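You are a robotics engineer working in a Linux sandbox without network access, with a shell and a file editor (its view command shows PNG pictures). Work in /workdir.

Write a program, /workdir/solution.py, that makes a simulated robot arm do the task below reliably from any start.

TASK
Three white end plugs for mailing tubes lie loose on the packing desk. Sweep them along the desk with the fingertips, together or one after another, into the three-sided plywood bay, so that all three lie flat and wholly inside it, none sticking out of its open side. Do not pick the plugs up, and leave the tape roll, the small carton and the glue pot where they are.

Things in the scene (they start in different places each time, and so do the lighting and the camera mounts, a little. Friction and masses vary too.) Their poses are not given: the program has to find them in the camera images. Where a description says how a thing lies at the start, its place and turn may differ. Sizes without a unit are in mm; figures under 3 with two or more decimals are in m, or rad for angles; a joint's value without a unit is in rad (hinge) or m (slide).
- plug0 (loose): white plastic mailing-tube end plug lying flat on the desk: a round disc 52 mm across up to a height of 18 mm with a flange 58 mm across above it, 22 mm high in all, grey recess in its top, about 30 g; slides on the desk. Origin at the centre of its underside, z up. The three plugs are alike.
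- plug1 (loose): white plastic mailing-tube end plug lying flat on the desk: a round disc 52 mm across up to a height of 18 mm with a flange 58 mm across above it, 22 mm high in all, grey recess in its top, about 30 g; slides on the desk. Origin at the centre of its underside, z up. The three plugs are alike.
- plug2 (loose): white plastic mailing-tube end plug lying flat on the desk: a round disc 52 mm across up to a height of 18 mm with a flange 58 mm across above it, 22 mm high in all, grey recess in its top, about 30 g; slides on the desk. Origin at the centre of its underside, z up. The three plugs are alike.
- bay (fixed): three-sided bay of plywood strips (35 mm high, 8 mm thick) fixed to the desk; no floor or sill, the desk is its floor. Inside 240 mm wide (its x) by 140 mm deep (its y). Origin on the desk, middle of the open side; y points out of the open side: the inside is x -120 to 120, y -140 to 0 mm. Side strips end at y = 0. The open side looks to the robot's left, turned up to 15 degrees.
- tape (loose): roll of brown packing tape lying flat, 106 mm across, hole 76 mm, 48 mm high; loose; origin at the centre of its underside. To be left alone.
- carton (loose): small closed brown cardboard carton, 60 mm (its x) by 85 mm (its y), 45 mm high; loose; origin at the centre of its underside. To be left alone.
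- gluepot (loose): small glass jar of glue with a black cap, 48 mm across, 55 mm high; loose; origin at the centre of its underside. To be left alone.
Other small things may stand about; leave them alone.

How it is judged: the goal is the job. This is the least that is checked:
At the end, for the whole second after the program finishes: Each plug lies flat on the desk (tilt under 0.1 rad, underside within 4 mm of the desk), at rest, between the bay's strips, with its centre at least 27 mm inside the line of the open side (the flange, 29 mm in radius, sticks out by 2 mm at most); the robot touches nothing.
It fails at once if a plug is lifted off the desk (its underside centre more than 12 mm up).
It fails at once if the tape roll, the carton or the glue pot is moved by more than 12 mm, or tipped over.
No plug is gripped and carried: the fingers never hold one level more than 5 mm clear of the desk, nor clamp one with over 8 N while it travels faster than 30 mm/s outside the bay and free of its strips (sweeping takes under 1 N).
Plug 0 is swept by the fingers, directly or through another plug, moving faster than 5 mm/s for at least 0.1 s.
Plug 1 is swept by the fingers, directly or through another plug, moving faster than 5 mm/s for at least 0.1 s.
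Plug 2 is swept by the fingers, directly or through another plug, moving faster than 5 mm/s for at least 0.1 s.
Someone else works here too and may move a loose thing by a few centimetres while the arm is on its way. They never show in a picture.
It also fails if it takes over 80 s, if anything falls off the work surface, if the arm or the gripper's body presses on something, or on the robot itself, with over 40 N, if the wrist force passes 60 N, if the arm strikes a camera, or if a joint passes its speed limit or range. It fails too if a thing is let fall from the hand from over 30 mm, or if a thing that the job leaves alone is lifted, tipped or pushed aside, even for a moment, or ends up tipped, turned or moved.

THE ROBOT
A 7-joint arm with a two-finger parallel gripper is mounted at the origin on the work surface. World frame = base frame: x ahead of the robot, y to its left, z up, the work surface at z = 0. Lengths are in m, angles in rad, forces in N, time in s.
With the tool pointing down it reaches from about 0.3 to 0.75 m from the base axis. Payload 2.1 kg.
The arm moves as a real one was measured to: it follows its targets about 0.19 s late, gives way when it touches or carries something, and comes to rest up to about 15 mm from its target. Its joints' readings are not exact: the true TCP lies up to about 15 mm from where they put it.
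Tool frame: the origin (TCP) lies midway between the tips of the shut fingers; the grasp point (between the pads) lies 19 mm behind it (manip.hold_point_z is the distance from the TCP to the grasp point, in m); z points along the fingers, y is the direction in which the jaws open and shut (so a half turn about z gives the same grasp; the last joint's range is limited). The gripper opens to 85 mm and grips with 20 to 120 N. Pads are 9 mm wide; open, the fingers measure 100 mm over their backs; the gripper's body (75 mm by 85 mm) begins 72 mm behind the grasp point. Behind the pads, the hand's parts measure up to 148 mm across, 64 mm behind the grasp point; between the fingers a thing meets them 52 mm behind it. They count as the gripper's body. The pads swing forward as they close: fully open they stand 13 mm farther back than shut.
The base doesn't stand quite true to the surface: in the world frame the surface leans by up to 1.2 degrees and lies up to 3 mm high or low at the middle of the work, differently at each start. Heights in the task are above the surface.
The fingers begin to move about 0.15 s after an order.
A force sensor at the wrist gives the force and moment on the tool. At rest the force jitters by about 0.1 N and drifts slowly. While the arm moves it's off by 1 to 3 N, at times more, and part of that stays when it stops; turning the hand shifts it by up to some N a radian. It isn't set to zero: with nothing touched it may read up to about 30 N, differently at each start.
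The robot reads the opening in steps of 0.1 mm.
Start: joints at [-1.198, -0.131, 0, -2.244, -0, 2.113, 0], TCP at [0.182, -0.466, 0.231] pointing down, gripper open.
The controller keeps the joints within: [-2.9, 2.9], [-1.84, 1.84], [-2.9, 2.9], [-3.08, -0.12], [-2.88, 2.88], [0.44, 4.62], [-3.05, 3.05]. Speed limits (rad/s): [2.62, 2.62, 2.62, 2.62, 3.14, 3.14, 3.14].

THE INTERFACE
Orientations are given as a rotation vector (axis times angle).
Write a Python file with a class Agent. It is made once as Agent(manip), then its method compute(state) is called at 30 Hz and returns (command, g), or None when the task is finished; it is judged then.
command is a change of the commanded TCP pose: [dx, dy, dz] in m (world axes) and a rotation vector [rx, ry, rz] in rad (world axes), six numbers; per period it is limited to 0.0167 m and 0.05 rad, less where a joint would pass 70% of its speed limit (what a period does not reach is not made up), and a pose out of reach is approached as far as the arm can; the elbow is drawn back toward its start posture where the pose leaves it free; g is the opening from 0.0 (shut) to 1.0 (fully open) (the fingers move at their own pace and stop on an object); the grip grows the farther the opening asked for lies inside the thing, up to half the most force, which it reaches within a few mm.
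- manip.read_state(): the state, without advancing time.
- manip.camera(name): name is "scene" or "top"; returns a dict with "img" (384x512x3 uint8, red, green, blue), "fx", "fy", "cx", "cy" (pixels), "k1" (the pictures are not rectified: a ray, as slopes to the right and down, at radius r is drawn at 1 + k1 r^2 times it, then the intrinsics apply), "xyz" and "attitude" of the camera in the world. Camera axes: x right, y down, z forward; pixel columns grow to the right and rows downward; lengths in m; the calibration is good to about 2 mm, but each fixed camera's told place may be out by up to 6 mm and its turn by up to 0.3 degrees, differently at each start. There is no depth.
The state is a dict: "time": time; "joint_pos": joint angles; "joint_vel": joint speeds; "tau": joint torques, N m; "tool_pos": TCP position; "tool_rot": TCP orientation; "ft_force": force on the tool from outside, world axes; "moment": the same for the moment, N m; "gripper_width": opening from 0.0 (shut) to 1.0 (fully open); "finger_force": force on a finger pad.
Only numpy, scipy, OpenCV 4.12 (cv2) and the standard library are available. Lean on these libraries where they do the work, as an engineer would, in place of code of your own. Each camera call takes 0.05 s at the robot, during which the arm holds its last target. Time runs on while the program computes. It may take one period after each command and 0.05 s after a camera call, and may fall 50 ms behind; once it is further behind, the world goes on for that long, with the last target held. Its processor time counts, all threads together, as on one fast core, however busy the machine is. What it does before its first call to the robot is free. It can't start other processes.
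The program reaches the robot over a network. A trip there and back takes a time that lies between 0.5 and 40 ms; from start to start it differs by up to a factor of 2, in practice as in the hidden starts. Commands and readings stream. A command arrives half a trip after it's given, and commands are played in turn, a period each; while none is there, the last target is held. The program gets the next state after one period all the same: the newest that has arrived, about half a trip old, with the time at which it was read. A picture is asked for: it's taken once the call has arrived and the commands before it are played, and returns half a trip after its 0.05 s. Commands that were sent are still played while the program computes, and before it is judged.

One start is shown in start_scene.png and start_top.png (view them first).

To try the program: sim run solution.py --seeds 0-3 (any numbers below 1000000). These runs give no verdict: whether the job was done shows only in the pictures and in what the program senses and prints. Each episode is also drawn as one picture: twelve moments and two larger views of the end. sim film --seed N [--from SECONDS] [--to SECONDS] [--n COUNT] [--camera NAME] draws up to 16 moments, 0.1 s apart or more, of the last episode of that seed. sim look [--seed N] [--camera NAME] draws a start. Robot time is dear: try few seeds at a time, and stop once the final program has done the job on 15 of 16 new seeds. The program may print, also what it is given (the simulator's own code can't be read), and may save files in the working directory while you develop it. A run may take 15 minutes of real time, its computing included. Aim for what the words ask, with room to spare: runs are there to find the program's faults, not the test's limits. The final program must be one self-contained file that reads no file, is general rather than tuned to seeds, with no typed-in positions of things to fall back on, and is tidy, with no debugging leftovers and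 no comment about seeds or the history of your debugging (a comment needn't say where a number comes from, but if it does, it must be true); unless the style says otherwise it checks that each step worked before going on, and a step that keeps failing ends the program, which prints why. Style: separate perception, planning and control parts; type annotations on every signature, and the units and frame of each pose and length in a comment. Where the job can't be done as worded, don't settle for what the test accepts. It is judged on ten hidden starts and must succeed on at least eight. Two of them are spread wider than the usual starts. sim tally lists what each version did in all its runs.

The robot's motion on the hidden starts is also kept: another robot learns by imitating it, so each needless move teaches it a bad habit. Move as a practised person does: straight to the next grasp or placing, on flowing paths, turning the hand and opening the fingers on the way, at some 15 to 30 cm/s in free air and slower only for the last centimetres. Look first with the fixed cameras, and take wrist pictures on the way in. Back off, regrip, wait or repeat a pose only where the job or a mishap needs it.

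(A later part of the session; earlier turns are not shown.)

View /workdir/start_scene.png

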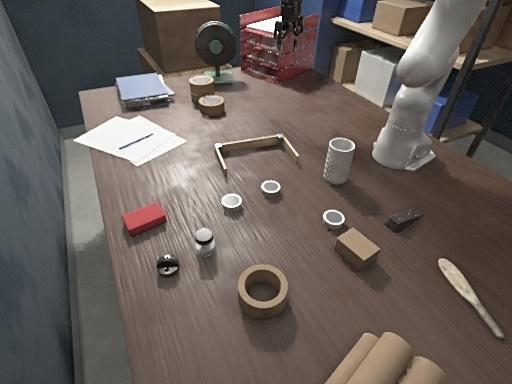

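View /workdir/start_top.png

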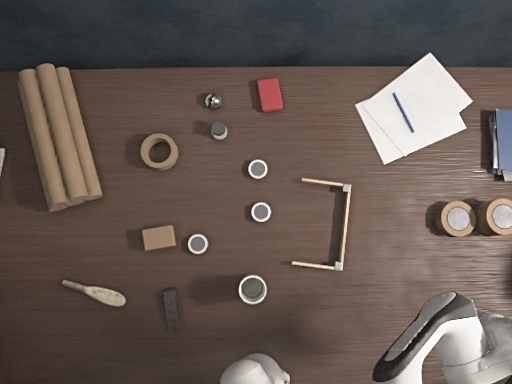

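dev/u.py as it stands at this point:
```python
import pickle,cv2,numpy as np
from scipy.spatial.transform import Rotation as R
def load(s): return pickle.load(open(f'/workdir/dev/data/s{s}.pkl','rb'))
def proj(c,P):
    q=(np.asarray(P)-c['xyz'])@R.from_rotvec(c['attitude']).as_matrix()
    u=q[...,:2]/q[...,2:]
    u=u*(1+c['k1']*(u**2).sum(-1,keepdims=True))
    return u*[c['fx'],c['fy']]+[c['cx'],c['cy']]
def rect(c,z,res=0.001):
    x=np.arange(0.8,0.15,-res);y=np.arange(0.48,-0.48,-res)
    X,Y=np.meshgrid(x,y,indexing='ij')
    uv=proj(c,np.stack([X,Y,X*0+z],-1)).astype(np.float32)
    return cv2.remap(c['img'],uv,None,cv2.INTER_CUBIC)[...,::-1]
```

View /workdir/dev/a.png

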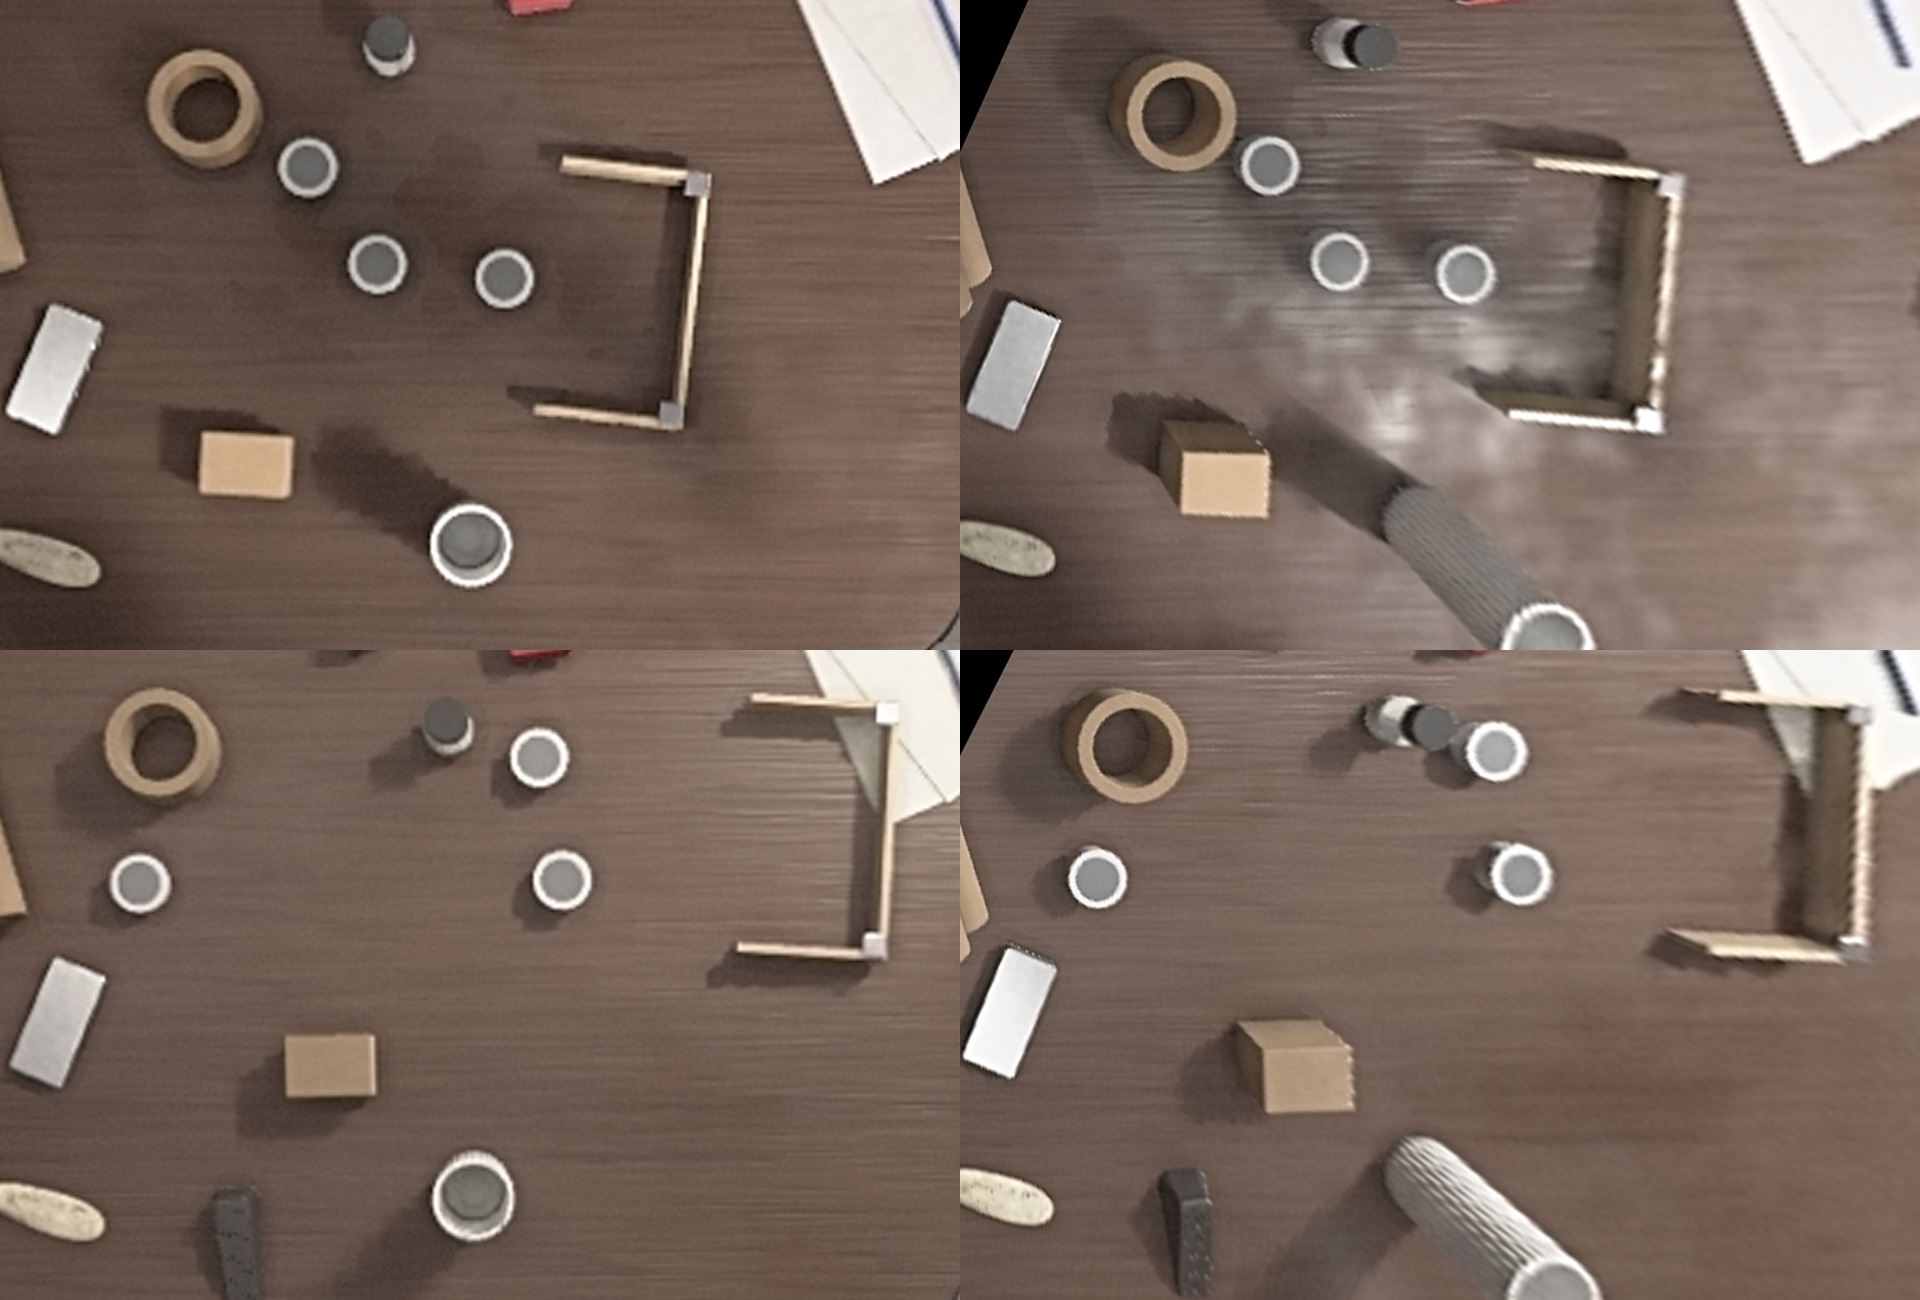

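```bash
cd /workdir; cat > dev/exp1.py <<'E'
import numpy as np, pickle
from scipy.spatial.transform import Rotation as R
def down(yaw): return R.from_euler('z',yaw)*R.from_euler('x',np.pi)
class Agent:
    def __init__(s, manip):
        s.m=manip; s.g=s.run(); s.log=[]; s.pics=[]; s.open=0.47
    def compute(s, st):
        s.st=st
        if not s.log: s.p=st['tool_pos'].copy(); s.r=R.from_rotvec(st['tool_rot'])
        s.log.append(dict(st,cmd=s.p.copy(),cmdr=s.r.as_rotvec()))
        try: p,r=next(s.g)
        except StopIteration:
            pickle.dump((s.log,s.pics),open('/workdir/dev/data/e1.pkl','wb')); return None
        c=np.r_[p-s.p,(r*s.r.inv()).as_rotvec()]; s.p=p; s.r=r
        return c,s.open
    def pic(s):
        s.pics.append(dict(top=s.m.camera('top'),scene=s.m.camera('scene'),st=s.m.read_state()))
    def move(s,p,yaw,T,hold=0.7):
        p0=s.p.copy(); r0=s.r; w=(down(yaw)*r0.inv()).as_rotvec(); n=int(T*30)
        for i in range(1,n+1):
            u=i/n; u=u*u*(3-2*u)
            yield p0+(np.array(p)-p0)*u, R.from_rotvec(w*u)*r0
        for i in range(int(hold*30)): yield s.p,s.r
    def touch(s):
        f0=np.mean([l['ft_force'] for l in s.log[-5:]],0)
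        while s.st['ft_force'][2]-f0[2]<4 and s.p[2]>-0.04: yield s.p-[0,0,0.001],s.r
        for i in range(15): yield s.p,s.r
        print('touch',s.st['tool_pos'],s.p,s.st['ft_force']-f0); s.pic()
    def run(s):
        s.pic(); Y=-np.pi/2
        yield from s.move([0.48,-0.15,0.16],Y,2); s.pic()
        yield from s.move([0.48,-0.15,0.035],Y,1); s.pic()
        yield from s.touch()
        yield from s.move([0.48,-0.15,0.1],Y,0.7,0)
        yield from s.move([0.50,0.22,0.1],Y,2); s.pic()
        yield from s.move([0.50,0.22,0.035],Y,0.7)
        yield from s.touch()
        yield from s.move([0.50,0.22,0.03],Y+0.9,1);s.pic()
        yield from s.move([0.50,0.22,0.03],Y-0.7,1.6);s.pic()
        yield from s.move([0.50,0.12,0.03],Y,1.2);s.pic()
E
sim run dev/exp1.py --seeds 6; cd dev; python3 - <<'E'
from u import *
log,pics=pickle.load(open('data/e1.pkl','rb'))
np.set_printoptions(precision=1,suppress=True,linewidth=200)
for l in log[::4]: print('%.2f'%l['time'],l['cmd']*1e3,(l['tool_pos']-l['cmd'])*1e3,np.degrees((R.from_rotvec(l['tool_rot'])*R.from_rotvec(l['cmdr']).inv()).as_rotvec()),l['ft_force']-log[0]['ft_force'],'%.3f'%l['gripper_width'])
rows=[]
for c in('scene','top'):
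  r=[]
  for p in pics[1:]:
    t=p['st']['tool_pos'];uv=proj(p[c],t);o=np.round(uv-[40,70 if c=='scene' else 50]).astype(int)
    im=cv2.resize(cv2.getRectSubPix(p[c]['img'],(80,100),(o[0]+39.5,o[1]+49.5)),None,fx=6,fy=6,interpolation=cv2.INTER_CUBIC)[...,::-1].copy()
    cv2.circle(im,tuple(((uv-o+.5)*6).astype(int)),3,(0,0,255),-1); r.append(im)
  cv2.imwrite(c+'.png',np.vstack([np.hstack(r[:4]),np.hstack(r[4:8])]))
E
```

View /workdir/dev/scene.png

View /workdir/dev/top.png

```text
seed 6: ran (20.8 s)
  peaks (forces smoothed over 0.04 s; joint_speed as a share of its limit): {'wrist_N': 11.9, 'joint_speed': 0.44}
  printed:
    touch [ 0.47461088 -0.14935516  0.00466208] [ 0.48  -0.15  -0.003] [-4.78861468  2.20583111 10.54249978]
    touch [0.49448728 0.21543271 0.00612354] [ 0.5    0.22  -0.001] [-4.69163843 -1.85418444  9.72729687]
seed 6 drawn, picture: /workdir/pics/film_19_6.png
1 run
0.00 [ 182.  -465.4  230.2] [0. 0. 0.] [0. 0. 0.] [0. 0. 0.] 1.000
0.23 [ 185.8 -461.3  229.3] [-3.8 -4.   0.9] [ 0.  -0.   0.3] [-0.2 -0.1  0. ] 1.000
0.37 [ 196.5 -450.   226.8] [-13.7 -14.4   2.8] [0.1 0.  1.1] [-0.1 -0.3  0.4] 0.814
0.50 [ 213.  -432.6  222.9] [-23.9 -25.9   3.4] [0.4 0.3 2. ] [-0.8 -0.8  0.6] 0.579
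0.63 [ 234.3 -410.   217.9] [-30.6 -34.9   3.1] [0.9 0.7 2.8] [-0.1 -0.9 -0.4] 0.471
0.77 [ 259.2 -383.6  212. ] [-33.9 -41.5   3.6] [1.  1.  3.4] [-1.3 -1.8  2.3] 0.469
0.90 [ 286.9 -354.4  205.5] [-35.4 -45.1   4.9] [1.  1.1 3.9] [ 1.1 -0.3 -0.1] 0.469
1.03 [ 316.1 -323.4  198.6] [-36.6 -46.5   6.2] [1.  1.1 4.3] [ 0.3  0.4 -1.3] 0.469
1.17 [ 345.9 -291.9  191.6] [-37.4 -46.1   7. ] [0.8 1.1 4.4] [2.3 0.3 1.3] 0.469
1.30 [ 375.1 -261.   184.7] [-37.8 -44.3   7.4] [0.6 1.2 4.5] [ 2.4 -0.1 -0.7] 0.469
1.43 [ 402.7 -231.8  178.2] [-38.4 -40.9   9. ] [0.2 1.1 4.4] [ 0.5  1.3 -0.4] 0.469
1.57 [ 427.7 -205.3  172.3] [-38.3 -36.4  10.3] [-0.3  1.   4.1] [ 1.6 -3.3  2.5] 0.469
1.70 [ 449.  -182.8  167.3] [-37.5 -29.4   8.5] [-0.5  0.8  3.7] [-1.1  0.5 -0.3] 0.469
1.83 [ 465.5 -165.3  163.4] [-33.6 -20.8   6.4] [-0.2  0.6  3. ] [ 0.2 -0.2 -0.6] 0.469
1.97 [ 476.2 -154.   160.9] [-26.6 -11.8   4.7] [0.2 0.4 2.2] [ 0.2  0.  -1.4] 0.469
2.10 [ 480. -150.  160.] [-17.4  -2.7   2.3] [0.3 0.4 1.5] [-0.   0.6  0. ] 0.469
2.23 [ 480. -150.  160.] [-9.8  4.5 -0.2] [0.5 0.5 0.9] [ 1.1  0.  -0.6] 0.469
2.37 [ 480. -150.  160.] [-7.4  5.5 -1.3] [0.6 0.5 0.7] [ 0.2  0.2 -0.4] 0.469
2.50 [ 480. -150.  160.] [-7.2  3.8 -1.5] [0.7 0.5 0.5] [ 0.7 -0.7  0.2] 0.469
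2.63 [ 480. -150.  160.] [-7.3  2.8 -1.3] [0.7 0.5 0.4] [ 0.5 -0.2  0.2] 0.469
2.77 [ 480. -150.  160.] [-7.2  2.9 -1.1] [0.7 0.4 0.5] [ 0.3 -0.  -0.1] 0.469
3.01 [ 480.  -150.   156.5] [-7.   3.4  2.5] [0.7 0.4 0.5] [ 0.4 -0.2  0.2] 0.469
3.14 [ 480.  -150.   142.8] [-6.8  3.3 15.4] [0.7 0.4 0.5] [0.8 0.7 0.6] 0.469
3.27 [ 480.  -150.   121.9] [-4.7  2.4 30.2] [0.6 0.3 0.5] [ 0.  -1.1  1.1] 0.469
3.41 [ 480.  -150.    97.5] [-3.3  1.6 38.9] [0.5 0.2 0.4] [-0.2  1.2  1.6] 0.469
3.54 [ 480.  -150.    73.1] [-3.6  1.3 39.7] [0.6 0.3 0.4] [-0.1 -1.7 -1.6] 0.469
3.67 [ 480.  -150.    52.2] [-4.5  1.4 34.5] [0.6 0.5 0.4] [-0.4  0.9 -2.5] 0.469
3.81 [ 480.  -150.    38.5] [-5.1  1.6 24.4] [0.7 0.6 0.4] [-0.1 -0.9 -0.2] 0.469
3.94 [ 480. -150.   35.] [-5.1  2.   9.6] [0.8 0.7 0.4] [ 1.4  0.6 -1.7] 0.469
4.08 [ 480. -150.   35.] [-5.6  2.6 -0.5] [1.  0.8 0.4] [-0.3 -0.7 -0.3] 0.469
4.21 [ 480. -150.   35.] [-5.5  2.5 -2.5] [0.9 0.8 0.4] [ 0.2 -0.3  0.6] 0.469
4.34 [ 480. -150.   35.] [-5.1  2.3 -2.5] [0.8 0.8 0.4] [ 0.6 -0.1  0.1] 0.469
4.47 [ 480. -150.   35.] [-5.1  2.1 -2.7] [0.7 0.8 0.5] [ 0.6 -0.4 -0. ] 0.469
4.61 [ 480. -150.   35.] [-5.2  1.7 -2.8] [0.6 0.8 0.5] [ 0.5 -0.4  0.1] 0.469
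4.84 [ 480. -150.   31.] [-5.2  1.3  1.1] [0.4 0.9 0.5] [ 0.5 -0.6 -0. ] 0.469
4.97 [ 480. -150.   27.] [-4.9  0.8  5. ] [0.3 0.8 0.5] [ 0.3 -0.5  0.1] 0.469
5.11 [ 480. -150.   23.] [-4.6  0.5  7.7] [0.3 0.7 0.5] [ 1.1 -0.7 -0.4] 0.469
5.24 [ 480. -150.   19.] [-4.5  0.4  8.3] [0.2 0.7 0.5] [-0.  -0.7 -0.2] 0.469
5.38 [ 480. -150.   15.] [-4.7  0.5  7.8] [0.3 0.7 0.5] [ 1.2 -0.2 -0.3] 0.469
5.51 [ 480. -150.   11.] [-5.   0.6  7.4] [0.3 0.8 0.5] [ 0.7 -0.6  1. ] 0.469
5.64 [ 480. -150.    7.] [-5.2  0.6  7.3] [0.3 0.8 0.5] [0.4 0.3 0.2] 0.469
5.78 [ 480. -150.    3.] [-5.3  0.7  7.3] [0.3 0.8 0.5] [-0.1 -0.7  0.8] 0.469
5.91 [ 480. -150.   -1.] [-5.6  0.7  7.4] [0.3 0.8 0.6] [ 0.4 -0.2  0.1] 0.469
6.04 [ 480. -150.   -3.] [-5.4  0.7  7.7] [0.2 0.7 0.6] [-4.3  1.6 10.1] 0.469
6.17 [ 480. -150.   -3.] [-5.4  0.6  7.6] [0.1 0.7 0.6] [-4.3  1.7 10.8] 0.469
6.31 [ 480. -150.   -3.] [-5.4  0.7  7.6] [0.1 0.8 0.7] [-4.6  1.4 10.5] 0.469
6.44 [ 480. -150.   -3.] [-5.4  0.7  7.7] [-0.   0.8  0.7] [-4.5  1.9 10.7] 0.469
6.68 [ 480.  -150.     2.7] [-5.4  0.6  2. ] [-0.1  0.8  0.8] [-4.3  1.7 10.5] 0.469
6.82 [ 480.  -150.    23.7] [ -5.2   0.5 -18.8] [-0.1  0.8  0.8] [-1.5  0.5  2. ] 0.469
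6.95 [ 480.  -150.    52.2] [ -2.7  -0.8 -43.2] [-0.2  0.4  0.6] [ 0.3  0.2 -0.2] 0.469
7.08 [ 480.  -150.    79.6] [  0.3  -2.7 -53.7] [-0.4  0.3  0.2] [-0.7 -0.1 -0.4] 0.469
7.22 [ 480.  -150.    97.4] [  3.5  -4.5 -43. ] [-0.6  0.2 -0.1] [ 1.2 -0.6 -1.2] 0.469
7.35 [ 480.1 -148.8  100. ] [  4.7  -6.  -17.8] [-0.9 -0.1 -0.3] [0.2 0.1 2.5] 0.469
7.48 [ 480.6 -139.6  100. ] [  4.1 -14.1  -2.6] [-1.1 -0.3 -0.3] [ 1.  -1.8  0.7] 0.469
7.62 [ 481.5 -122.6  100. ] [  3.7 -26.1  -0.4] [-1.  -0.3  0.1] [ 0.8 -1.7 -0.8] 0.469
7.75 [482.8 -99.  100. ] [  2.1 -37.3  -3.2] [-0.7  0.   0.7] [ 0.7 -1.5  0.3] 0.469
7.88 [484.3 -70.1 100. ] [  1.8 -45.2  -5.8] [-0.6  0.4  0.9] [ 0.2 -1.6  1.6] 0.469
8.02 [486.1 -37.2 100. ] [  2.5 -49.3  -6.8] [-0.5  0.6  1.1] [ 1.3 -0.7 -1.3] 0.469
8.15 [488.   -1.8 100. ] [  2.8 -51.2  -6.6] [-0.4  0.6  1.2] [ 0.1 -0.5  1.3] 0.469
8.28 [490.  35. 100.] [  2.7 -51.8  -5.7] [-0.4  0.5  1.2] [-0.3 -0.5 -1. ] 0.469
8.42 [492.   71.8 100. ] [  0.7 -51.2  -5.4] [-0.3  0.4  1.2] [0.5 1.2 0.3] 0.469
8.55 [493.9 107.2 100. ] [ -3.6 -49.4  -4.9] [-0.2  0.3  1.2] [-0.1 -0.2  1.4] 0.469
8.68 [495.7 140.1 100. ] [ -6.5 -46.2  -2.1] [-0.1 -0.1  1. ] [-0.1 -0.6  1.9] 0.469
8.82 [497.2 169.  100. ] [ -7.6 -40.7   0.4] [ 0.2 -0.5  0.9] [-0.3 -1.   0.3] 0.469
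8.95 [498.5 192.6 100. ] [ -8.4 -33.8   1.4] [ 0.5 -0.6  0.7] [-1.3  0.8  0.3] 0.469
9.08 [499.4 209.6 100. ] [ -8.3 -25.7   1.1] [ 0.6 -0.5  0.7] [1.1 1.  0.3] 0.469
9.22 [499.9 218.8 100. ] [ -7.6 -15.4   0.5] [ 0.7 -0.4  0.6] [ 0.9 -1.4  0.3] 0.469
9.35 [500. 220. 100.] [-6.9 -3.5 -0.4] [ 0.8 -0.3  0.6] [ 1.3  0.7 -0.8] 0.469
9.48 [500. 220. 100.] [-5.9  1.3 -1.2] [ 0.8 -0.2  0.6] [ 0.6  0.4 -0.4] 0.469
9.62 [500. 220. 100.] [-4.5  0.2 -1.7] [ 0.7 -0.2  0.5] [ 0.6 -0.4  0.3] 0.469
9.75 [500. 220. 100.] [-3.6 -1.4 -1.7] [ 0.6 -0.2  0.3] [ 0.2 -0.7 -0.1] 0.469
9.88 [500. 220. 100.] [-3.3 -1.9 -1.8] [ 0.5 -0.2  0.3] [ 0.5 -0.3  0.1] 0.469
10.12 [500.  220.   99.6] [-3.1 -2.  -1.6] [ 0.4 -0.3  0.4] [ 0.3 -0.1  0.2] 0.469
10.25 [500.  220.   90.7] [-3.2 -2.1  7.1] [ 0.3 -0.3  0.4] [ 0.3 -0.1  0.4] 0.469
10.38 [500.  220.   74.4] [-4.3 -2.9 20.4] [ 0.2 -0.   0.4] [-0.4 -0.5 -0.1] 0.469
10.52 [500.  220.   56.1] [-6.  -3.3 28.9] [0.  0.5 0.3] [1.  0.4 0.3] 0.469
10.65 [500.  220.   41.2] [-5.9 -2.5 27.6] [0.2 0.8 0.3] [ 0.3 -2.1  0.4] 0.469
10.78 [500. 220.  35.] [-6.1 -2.3 15.3] [0.2 1.1 0.3] [ 1.1 -1.3 -0.9] 0.469
10.92 [500. 220.  35.] [-6.9 -2.6  1.7] [0.2 1.3 0.3] [ 0.  -0.1 -0.3] 0.469
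11.05 [500. 220.  35.] [-7.3 -2.8 -2.9] [0.2 1.4 0.3] [-0.1 -0.3 -0.1] 0.469
11.18 [500. 220.  35.] [-6.7 -2.7 -2.9] [0.1 1.3 0.4] [ 0.5 -0.5 -0.1] 0.469
11.32 [500. 220.  35.] [-6.5 -2.8 -2.9] [0.  1.2 0.4] [ 0.4 -0.3 -0. ] 0.469
11.45 [500. 220.  35.] [-6.3 -3.1 -3. ] [-0.1  1.1  0.4] [ 0.3 -0.5  0. ] 0.469
11.58 [500. 220.  32.] [-6.2 -3.4 -0.1] [-0.2  1.1  0.5] [ 0.6 -0.6  0.2] 0.469
11.72 [500. 220.  28.] [-5.7 -3.6  3.9] [-0.2  1.   0.5] [ 0.8 -0.2  0.3] 0.469
11.85 [500. 220.  24.] [-5.3 -3.7  7. ] [-0.3  0.9  0.5] [ 1.1 -0.4  0.6] 0.469
11.98 [500. 220.  20.] [-5.1 -3.8  8. ] [-0.3  0.9  0.5] [-0.  -0.8  0.7] 0.469
12.12 [500. 220.  16.] [-5.2 -4.   7.7] [-0.3  0.9  0.5] [ 0.1 -0.5  0.5] 0.469
12.25 [500. 220.  12.] [-5.4 -4.1  7.2] [-0.4  0.9  0.5] [ 0.5 -1.1  0. ] 0.469
12.38 [500. 220.   8.] [-5.5 -4.3  7. ] [-0.4  0.9  0.5] [ 0.7 -0.8  0.4] 0.469
12.52 [500. 220.   4.] [-5.6 -4.4  7.1] [-0.4  0.9  0.5] [ 0.6 -0.3 -0.5] 0.469
12.65 [500. 220.  -0.] [-5.8 -4.6  7.1] [-0.4  0.8  0.5] [ 0.3 -0.7  0.7] 0.469
12.78 [500. 220.  -1.] [-5.5 -4.6  7.2] [-0.5  0.8  0.5] [-4.5 -2.   8.2] 0.469
12.92 [500. 220.  -1.] [-5.5 -4.6  7.2] [-0.5  0.7  0.6] [-4.3 -2.3  9.1] 0.469
13.05 [500. 220.  -1.] [-5.5 -4.6  7.1] [-0.6  0.7  0.6] [-4.  -2.1  9.8] 0.469
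13.18 [500. 220.  -1.] [-5.5 -4.6  7.1] [-0.6  0.7  0.6] [-4.3 -2.2  9.9] 0.469
13.43 [500.  220.    0.5] [-5.5 -4.5  5.7] [-0.7  0.7 -1.8] [-4.1 -2.5  9.5] 0.469
13.56 [500.  220.    4.4] [-5.4 -4.7  1.8] [-0.7  0.6 -7.6] [-4.7 -4.5  8.8] 0.469
13.69 [500.  220.    9.9] [-5.  -5.8 -3.6] [ -0.8   0.6 -12.4] [-1.8 -3.7  4.3] 0.469
13.82 [500. 220.  16.] [-4.5 -5.7 -9.4] [ -0.7   0.6 -15. ] [ 1.3 -1.3  0.7] 0.469
13.96 [500. 220.  22.] [ -4.3  -1.4 -13.8] [ -0.3   0.5 -15.5] [ 0.  -0.2 -1.4] 0.469
14.09 [500.  220.   26.8] [ -2.7   1.5 -15. ] [  0.    0.2 -13.8] [-1.3  0.1 -0.4] 0.469
14.22 [500.  220.   29.6] [ -0.7   2.3 -12.9] [  0.3  -0.  -10.1] [-0.9 -1.   0. ] 0.469
14.36 [500. 220.  30.] [ 0.5  1.9 -8.9] [ 0.4 -0.2 -4.9] [-1.1 -0.9  0.8] 0.469
14.49 [500. 220.  30.] [ 1.1  1.6 -6.5] [ 0.4 -0.3 -2.4] [-0.6  0.4  0.7] 0.469
14.62 [500. 220.  30.] [ 1.1  1.5 -6.2] [ 0.4 -0.3 -1.5] [-1.1  0.2 -0.4] 0.469
14.76 [500. 220.  30.] [ 1.1  1.5 -6.2] [ 0.4 -0.3 -1.2] [-1.   0.2  0.2] 0.469
14.89 [500. 220.  30.] [ 1.1  1.5 -6.2] [ 0.4 -0.3 -1. ] [-1.2  0.2  0.1] 0.469
15.12 [500. 220.  30.] [ 1.3  0.7 -6.5] [ 0.3 -0.3 -0.8] [-0.7  0.5  0.2] 0.469
15.26 [500. 220.  30.] [ 1.4  0.5 -6.5] [ 0.2 -0.3  1.9] [-0.7  0.4 -0.1] 0.469
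15.39 [500. 220.  30.] [ 1.9 -1.2 -6.8] [ 0.  -0.4  6.8] [-0.6  0.8 -0.2] 0.469
15.53 [500. 220.  30.] [ 2.3 -2.9 -7.2] [-0.1 -0.3 10.9] [-0.8 -0.5  0.1] 0.469
15.66 [500. 220.  30.] [ 2.2 -3.4 -7.6] [-0.2 -0.3 14. ] [-0.1  0.8 -0.1] 0.469
15.79 [500. 220.  30.] [ 2.1 -3.2 -7.7] [-0.2 -0.3 16.1] [-0.3 -1.1  1.4] 0.469
15.93 [500. 220.  30.] [ 2.  -3.  -7.7] [-0.3 -0.3 17.3] [-0.7 -0.2 -1. ] 0.469
16.06 [500. 220.  30.] [ 2.  -3.1 -7.7] [-0.3 -0.3 17.6] [-0.7 -0.1  0.8] 0.469
16.19 [500. 220.  30.] [ 2.  -3.2 -7.6] [-0.4 -0.3 16.9] [ 0.4 -2.   0.4] 0.469
16.32 [500. 220.  30.] [ 2.  -3.2 -7.4] [-0.4 -0.3 15.3] [ 0.7 -2.1 -1.7] 0.469
16.46 [500. 220.  30.] [ 1.9 -3.2 -7.2] [-0.4 -0.3 12.7] [ 1.1 -0.4 -0.1] 0.469
16.59 [500. 220.  30.] [ 1.9 -3.2 -7. ] [-0.4 -0.3  9.2] [ 1.8 -1.  -0.8] 0.469
16.73 [500. 220.  30.] [ 1.8 -3.1 -6.9] [-0.5 -0.3  4.9] [ 1.1 -1.6  0.1] 0.469
16.86 [500. 220.  30.] [ 1.8 -3.1 -6.9] [-0.5 -0.4  2.4] [ 1.1 -0.8  0.5] 0.469
16.99 [500. 220.  30.] [ 1.8 -3.1 -6.8] [-0.5 -0.4  1.5] [ 0.9 -1.4 -0. ] 0.469
17.12 [500. 220.  30.] [ 1.8 -3.1 -6.9] [-0.5 -0.4  1.2] [ 1.2 -1.4  0.2] 0.469
17.26 [500. 220.  30.] [ 1.8 -3.1 -6.8] [-0.5 -0.4  1. ] [ 0.9 -1.1 -0.1] 0.469
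17.39 [500. 220.  30.] [ 1.8 -3.1 -6.8] [-0.5 -0.4  1. ] [ 0.8 -0.9 -0.1] 0.469
17.63 [500.  216.6  30. ] [ 1.7  0.5 -6.9] [-0.4 -0.4 -0.5] [ 0.8 -1.2 -0.2] 0.469
17.77 [500.  207.4  30. ] [ 1.7  9.5 -6.9] [-0.4 -0.3 -4. ] [ 1.2 -0.5  0.3] 0.469
17.90 [500.  194.1  30. ] [ 3.  19.3 -7.1] [-0.2 -0.2 -7.3] [ 1.1 -2.   1.2] 0.469
18.03 [500.  178.3  30. ] [ 4.6 24.6 -7.6] [-0.2 -0.  -9.4] [ 1.4  0.4 -0.2] 0.469
18.17 [500.  161.7  30. ] [ 5.2 24.9 -8. ] [ -0.2   0.3 -10.5] [ 0.9 -3.6 -0.3] 0.469
18.30 [500.  145.9  30. ] [ 5.  22.5 -7.8] [ -0.3   0.6 -10.6] [ 1.6 -1.5  0.3] 0.469
18.43 [500.  132.6  30. ] [ 4.2 18.5 -7.3] [-0.4  0.8 -9.7] [ 1.3 -0.7  0.1] 0.469
18.57 [500.  123.4  30. ] [ 3.1 12.8 -6.6] [-0.4  1.1 -7.8] [ 1.5  0.2 -1. ] 0.469
18.70 [500. 120.  30.] [ 2.4  5.2 -6.1] [-0.3  1.2 -4.9] [ 1.4 -1.5  0.7] 0.469
18.83 [500. 120.  30.] [ 1.7 -0.4 -5.7] [-0.3  1.2 -2.5] [ 0.2 -0.   0.3] 0.469
18.97 [500. 120.  30.] [ 1.1 -0.8 -5.5] [-0.2  1.2 -1.7] [ 0.2 -0.3  0.1] 0.469
19.10 [500. 120.  30.] [ 0.6  0.8 -5.4] [-0.2  1.2 -1.3] [ 0.3 -0.4  0.2] 0.469
19.23 [500. 120.  30.] [ 0.4  1.5 -5.5] [-0.2  1.2 -1.2] [ 0.3 -0.1 -0.1] 0.469
19.37 [500. 120.  30.] [ 0.4  1.5 -5.5] [-0.2  1.2 -1.2] [ 0.5 -0.2 -0.1] 0.469
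```

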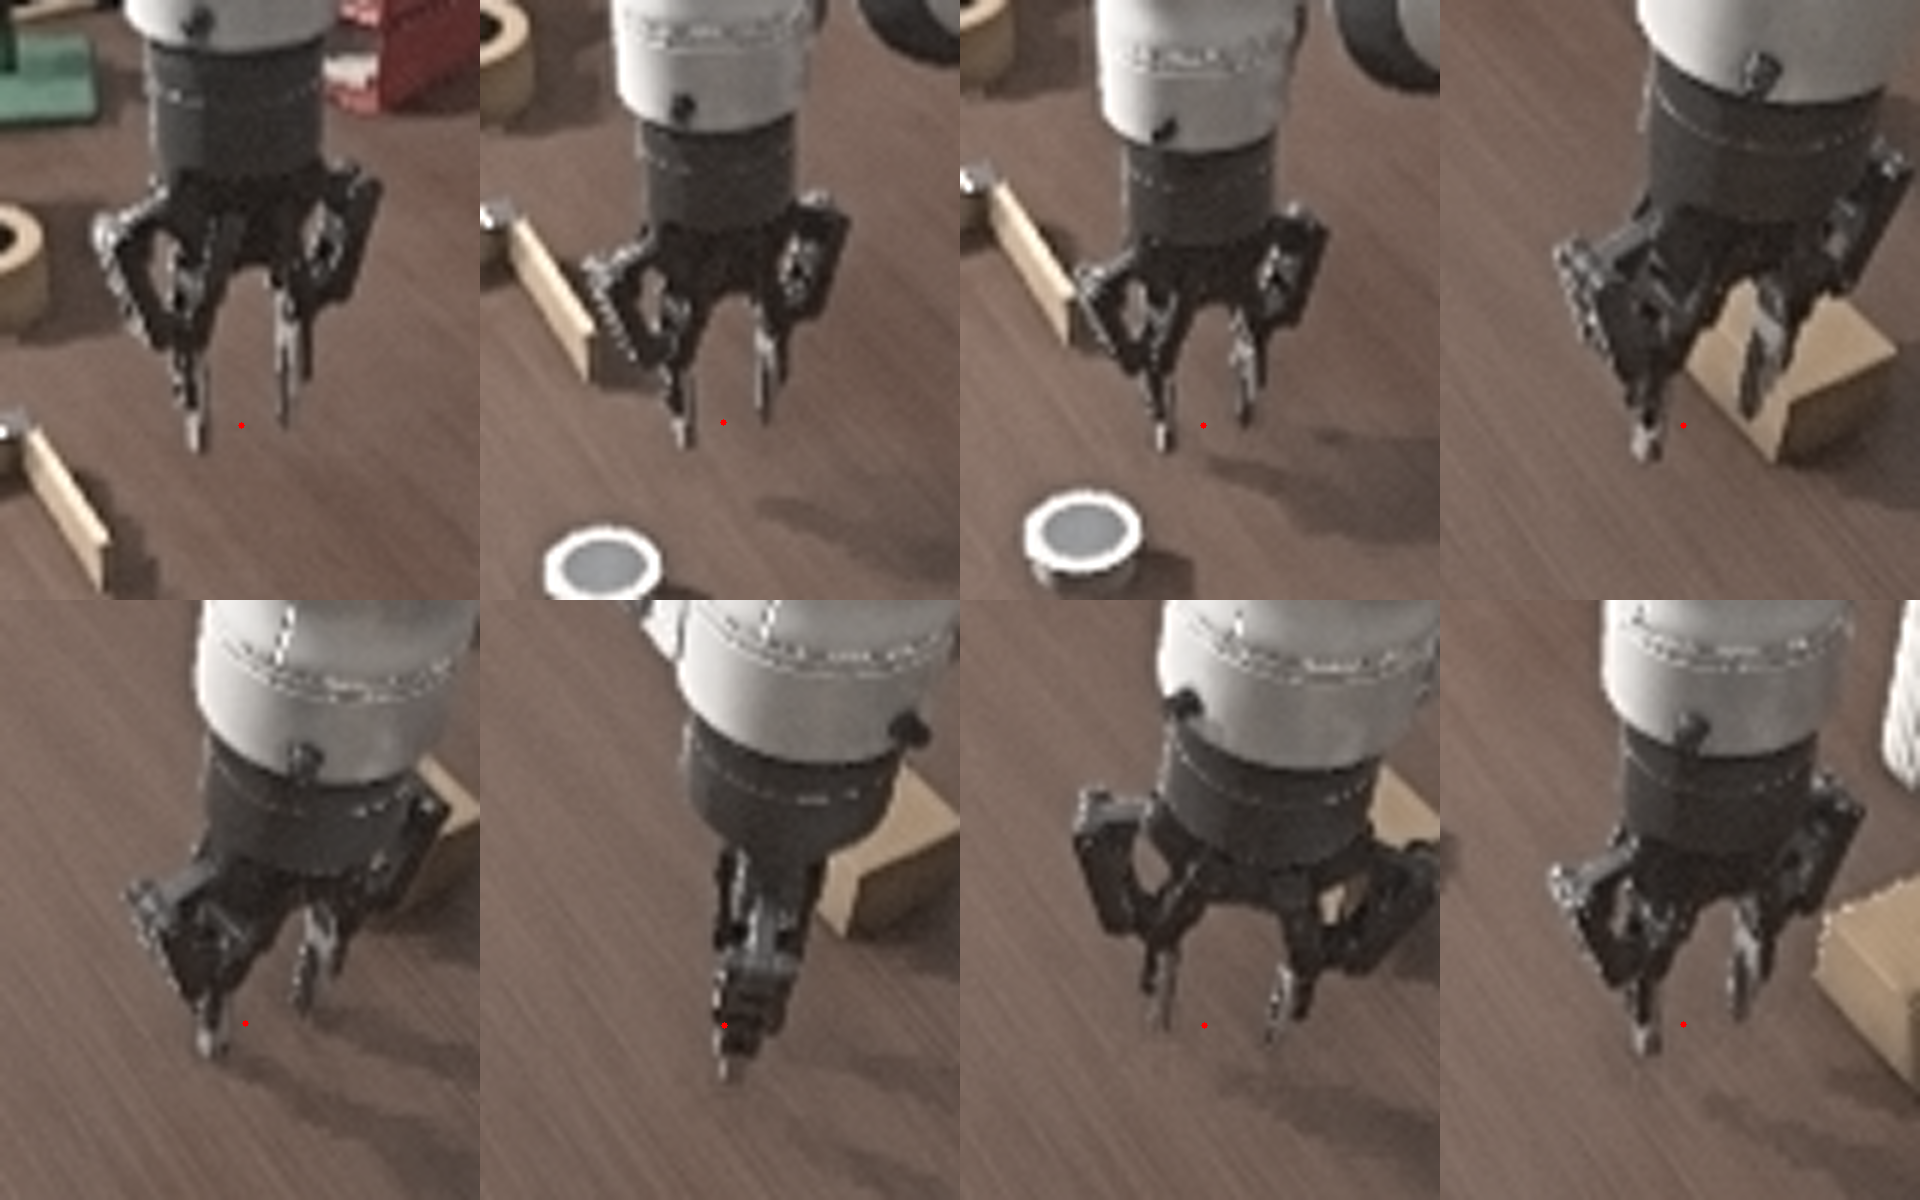

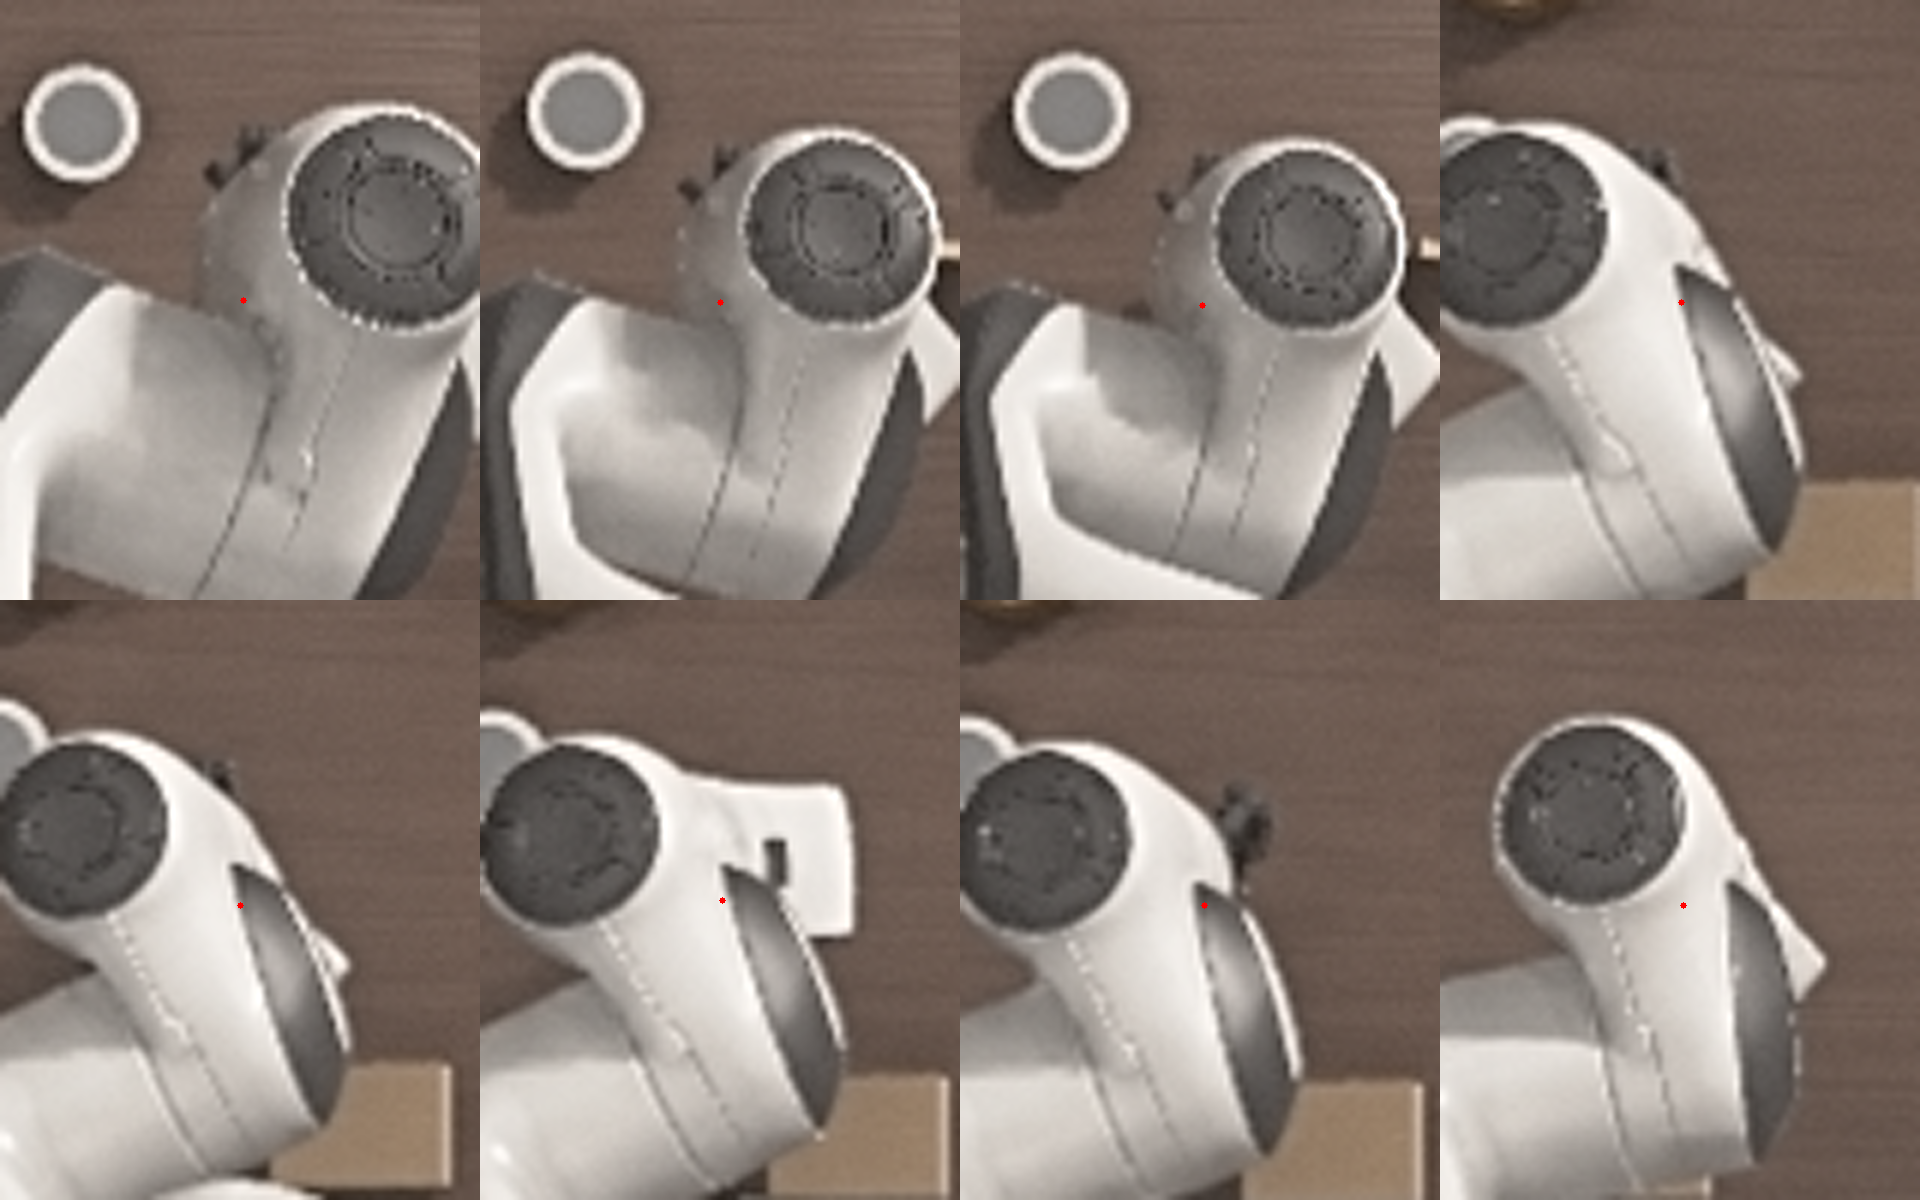

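```bash
cd /workdir/dev; python3 - <<'E'
from u import *
def rect2(c,z,res=0.003):
    x=np.arange(0.82,0.14,-res);y=np.arange(0.52,-0.52,-res)
    X,Y=np.meshgrid(x,y,indexing='ij')
    uv=proj(c,np.stack([X,Y,X*0+z],-1)).astype(np.float32)
    return cv2.remap(c['img'],uv,None,cv2.INTER_LINEAR)
out=[]
for s in (1,5,6,9,12,14,15):
    im=rect2(load(s)['top'],0.02)
    L=np.log(cv2.GaussianBlur(im,(0,0),0.8).astype(np.float32)+8)
    bg=np.log(cv2.medianBlur(im,61).astype(np.float32)+8)
    d=L-bg
    g=lambda a,k:cv2.cvtColor(np.clip(128+a*k,0,255).astype(np.uint8),cv2.COLOR_GRAY2BGR)
    out.append(np.hstack([im[...,::-1],g(d.mean(-1),150),g(d[...,0]-d[...,1],600),g(d[...,1]-d[...,2],600)]))
cv2.imwrite('a.png',np.vstack(out))
E
```

View /workdir/dev/a.png

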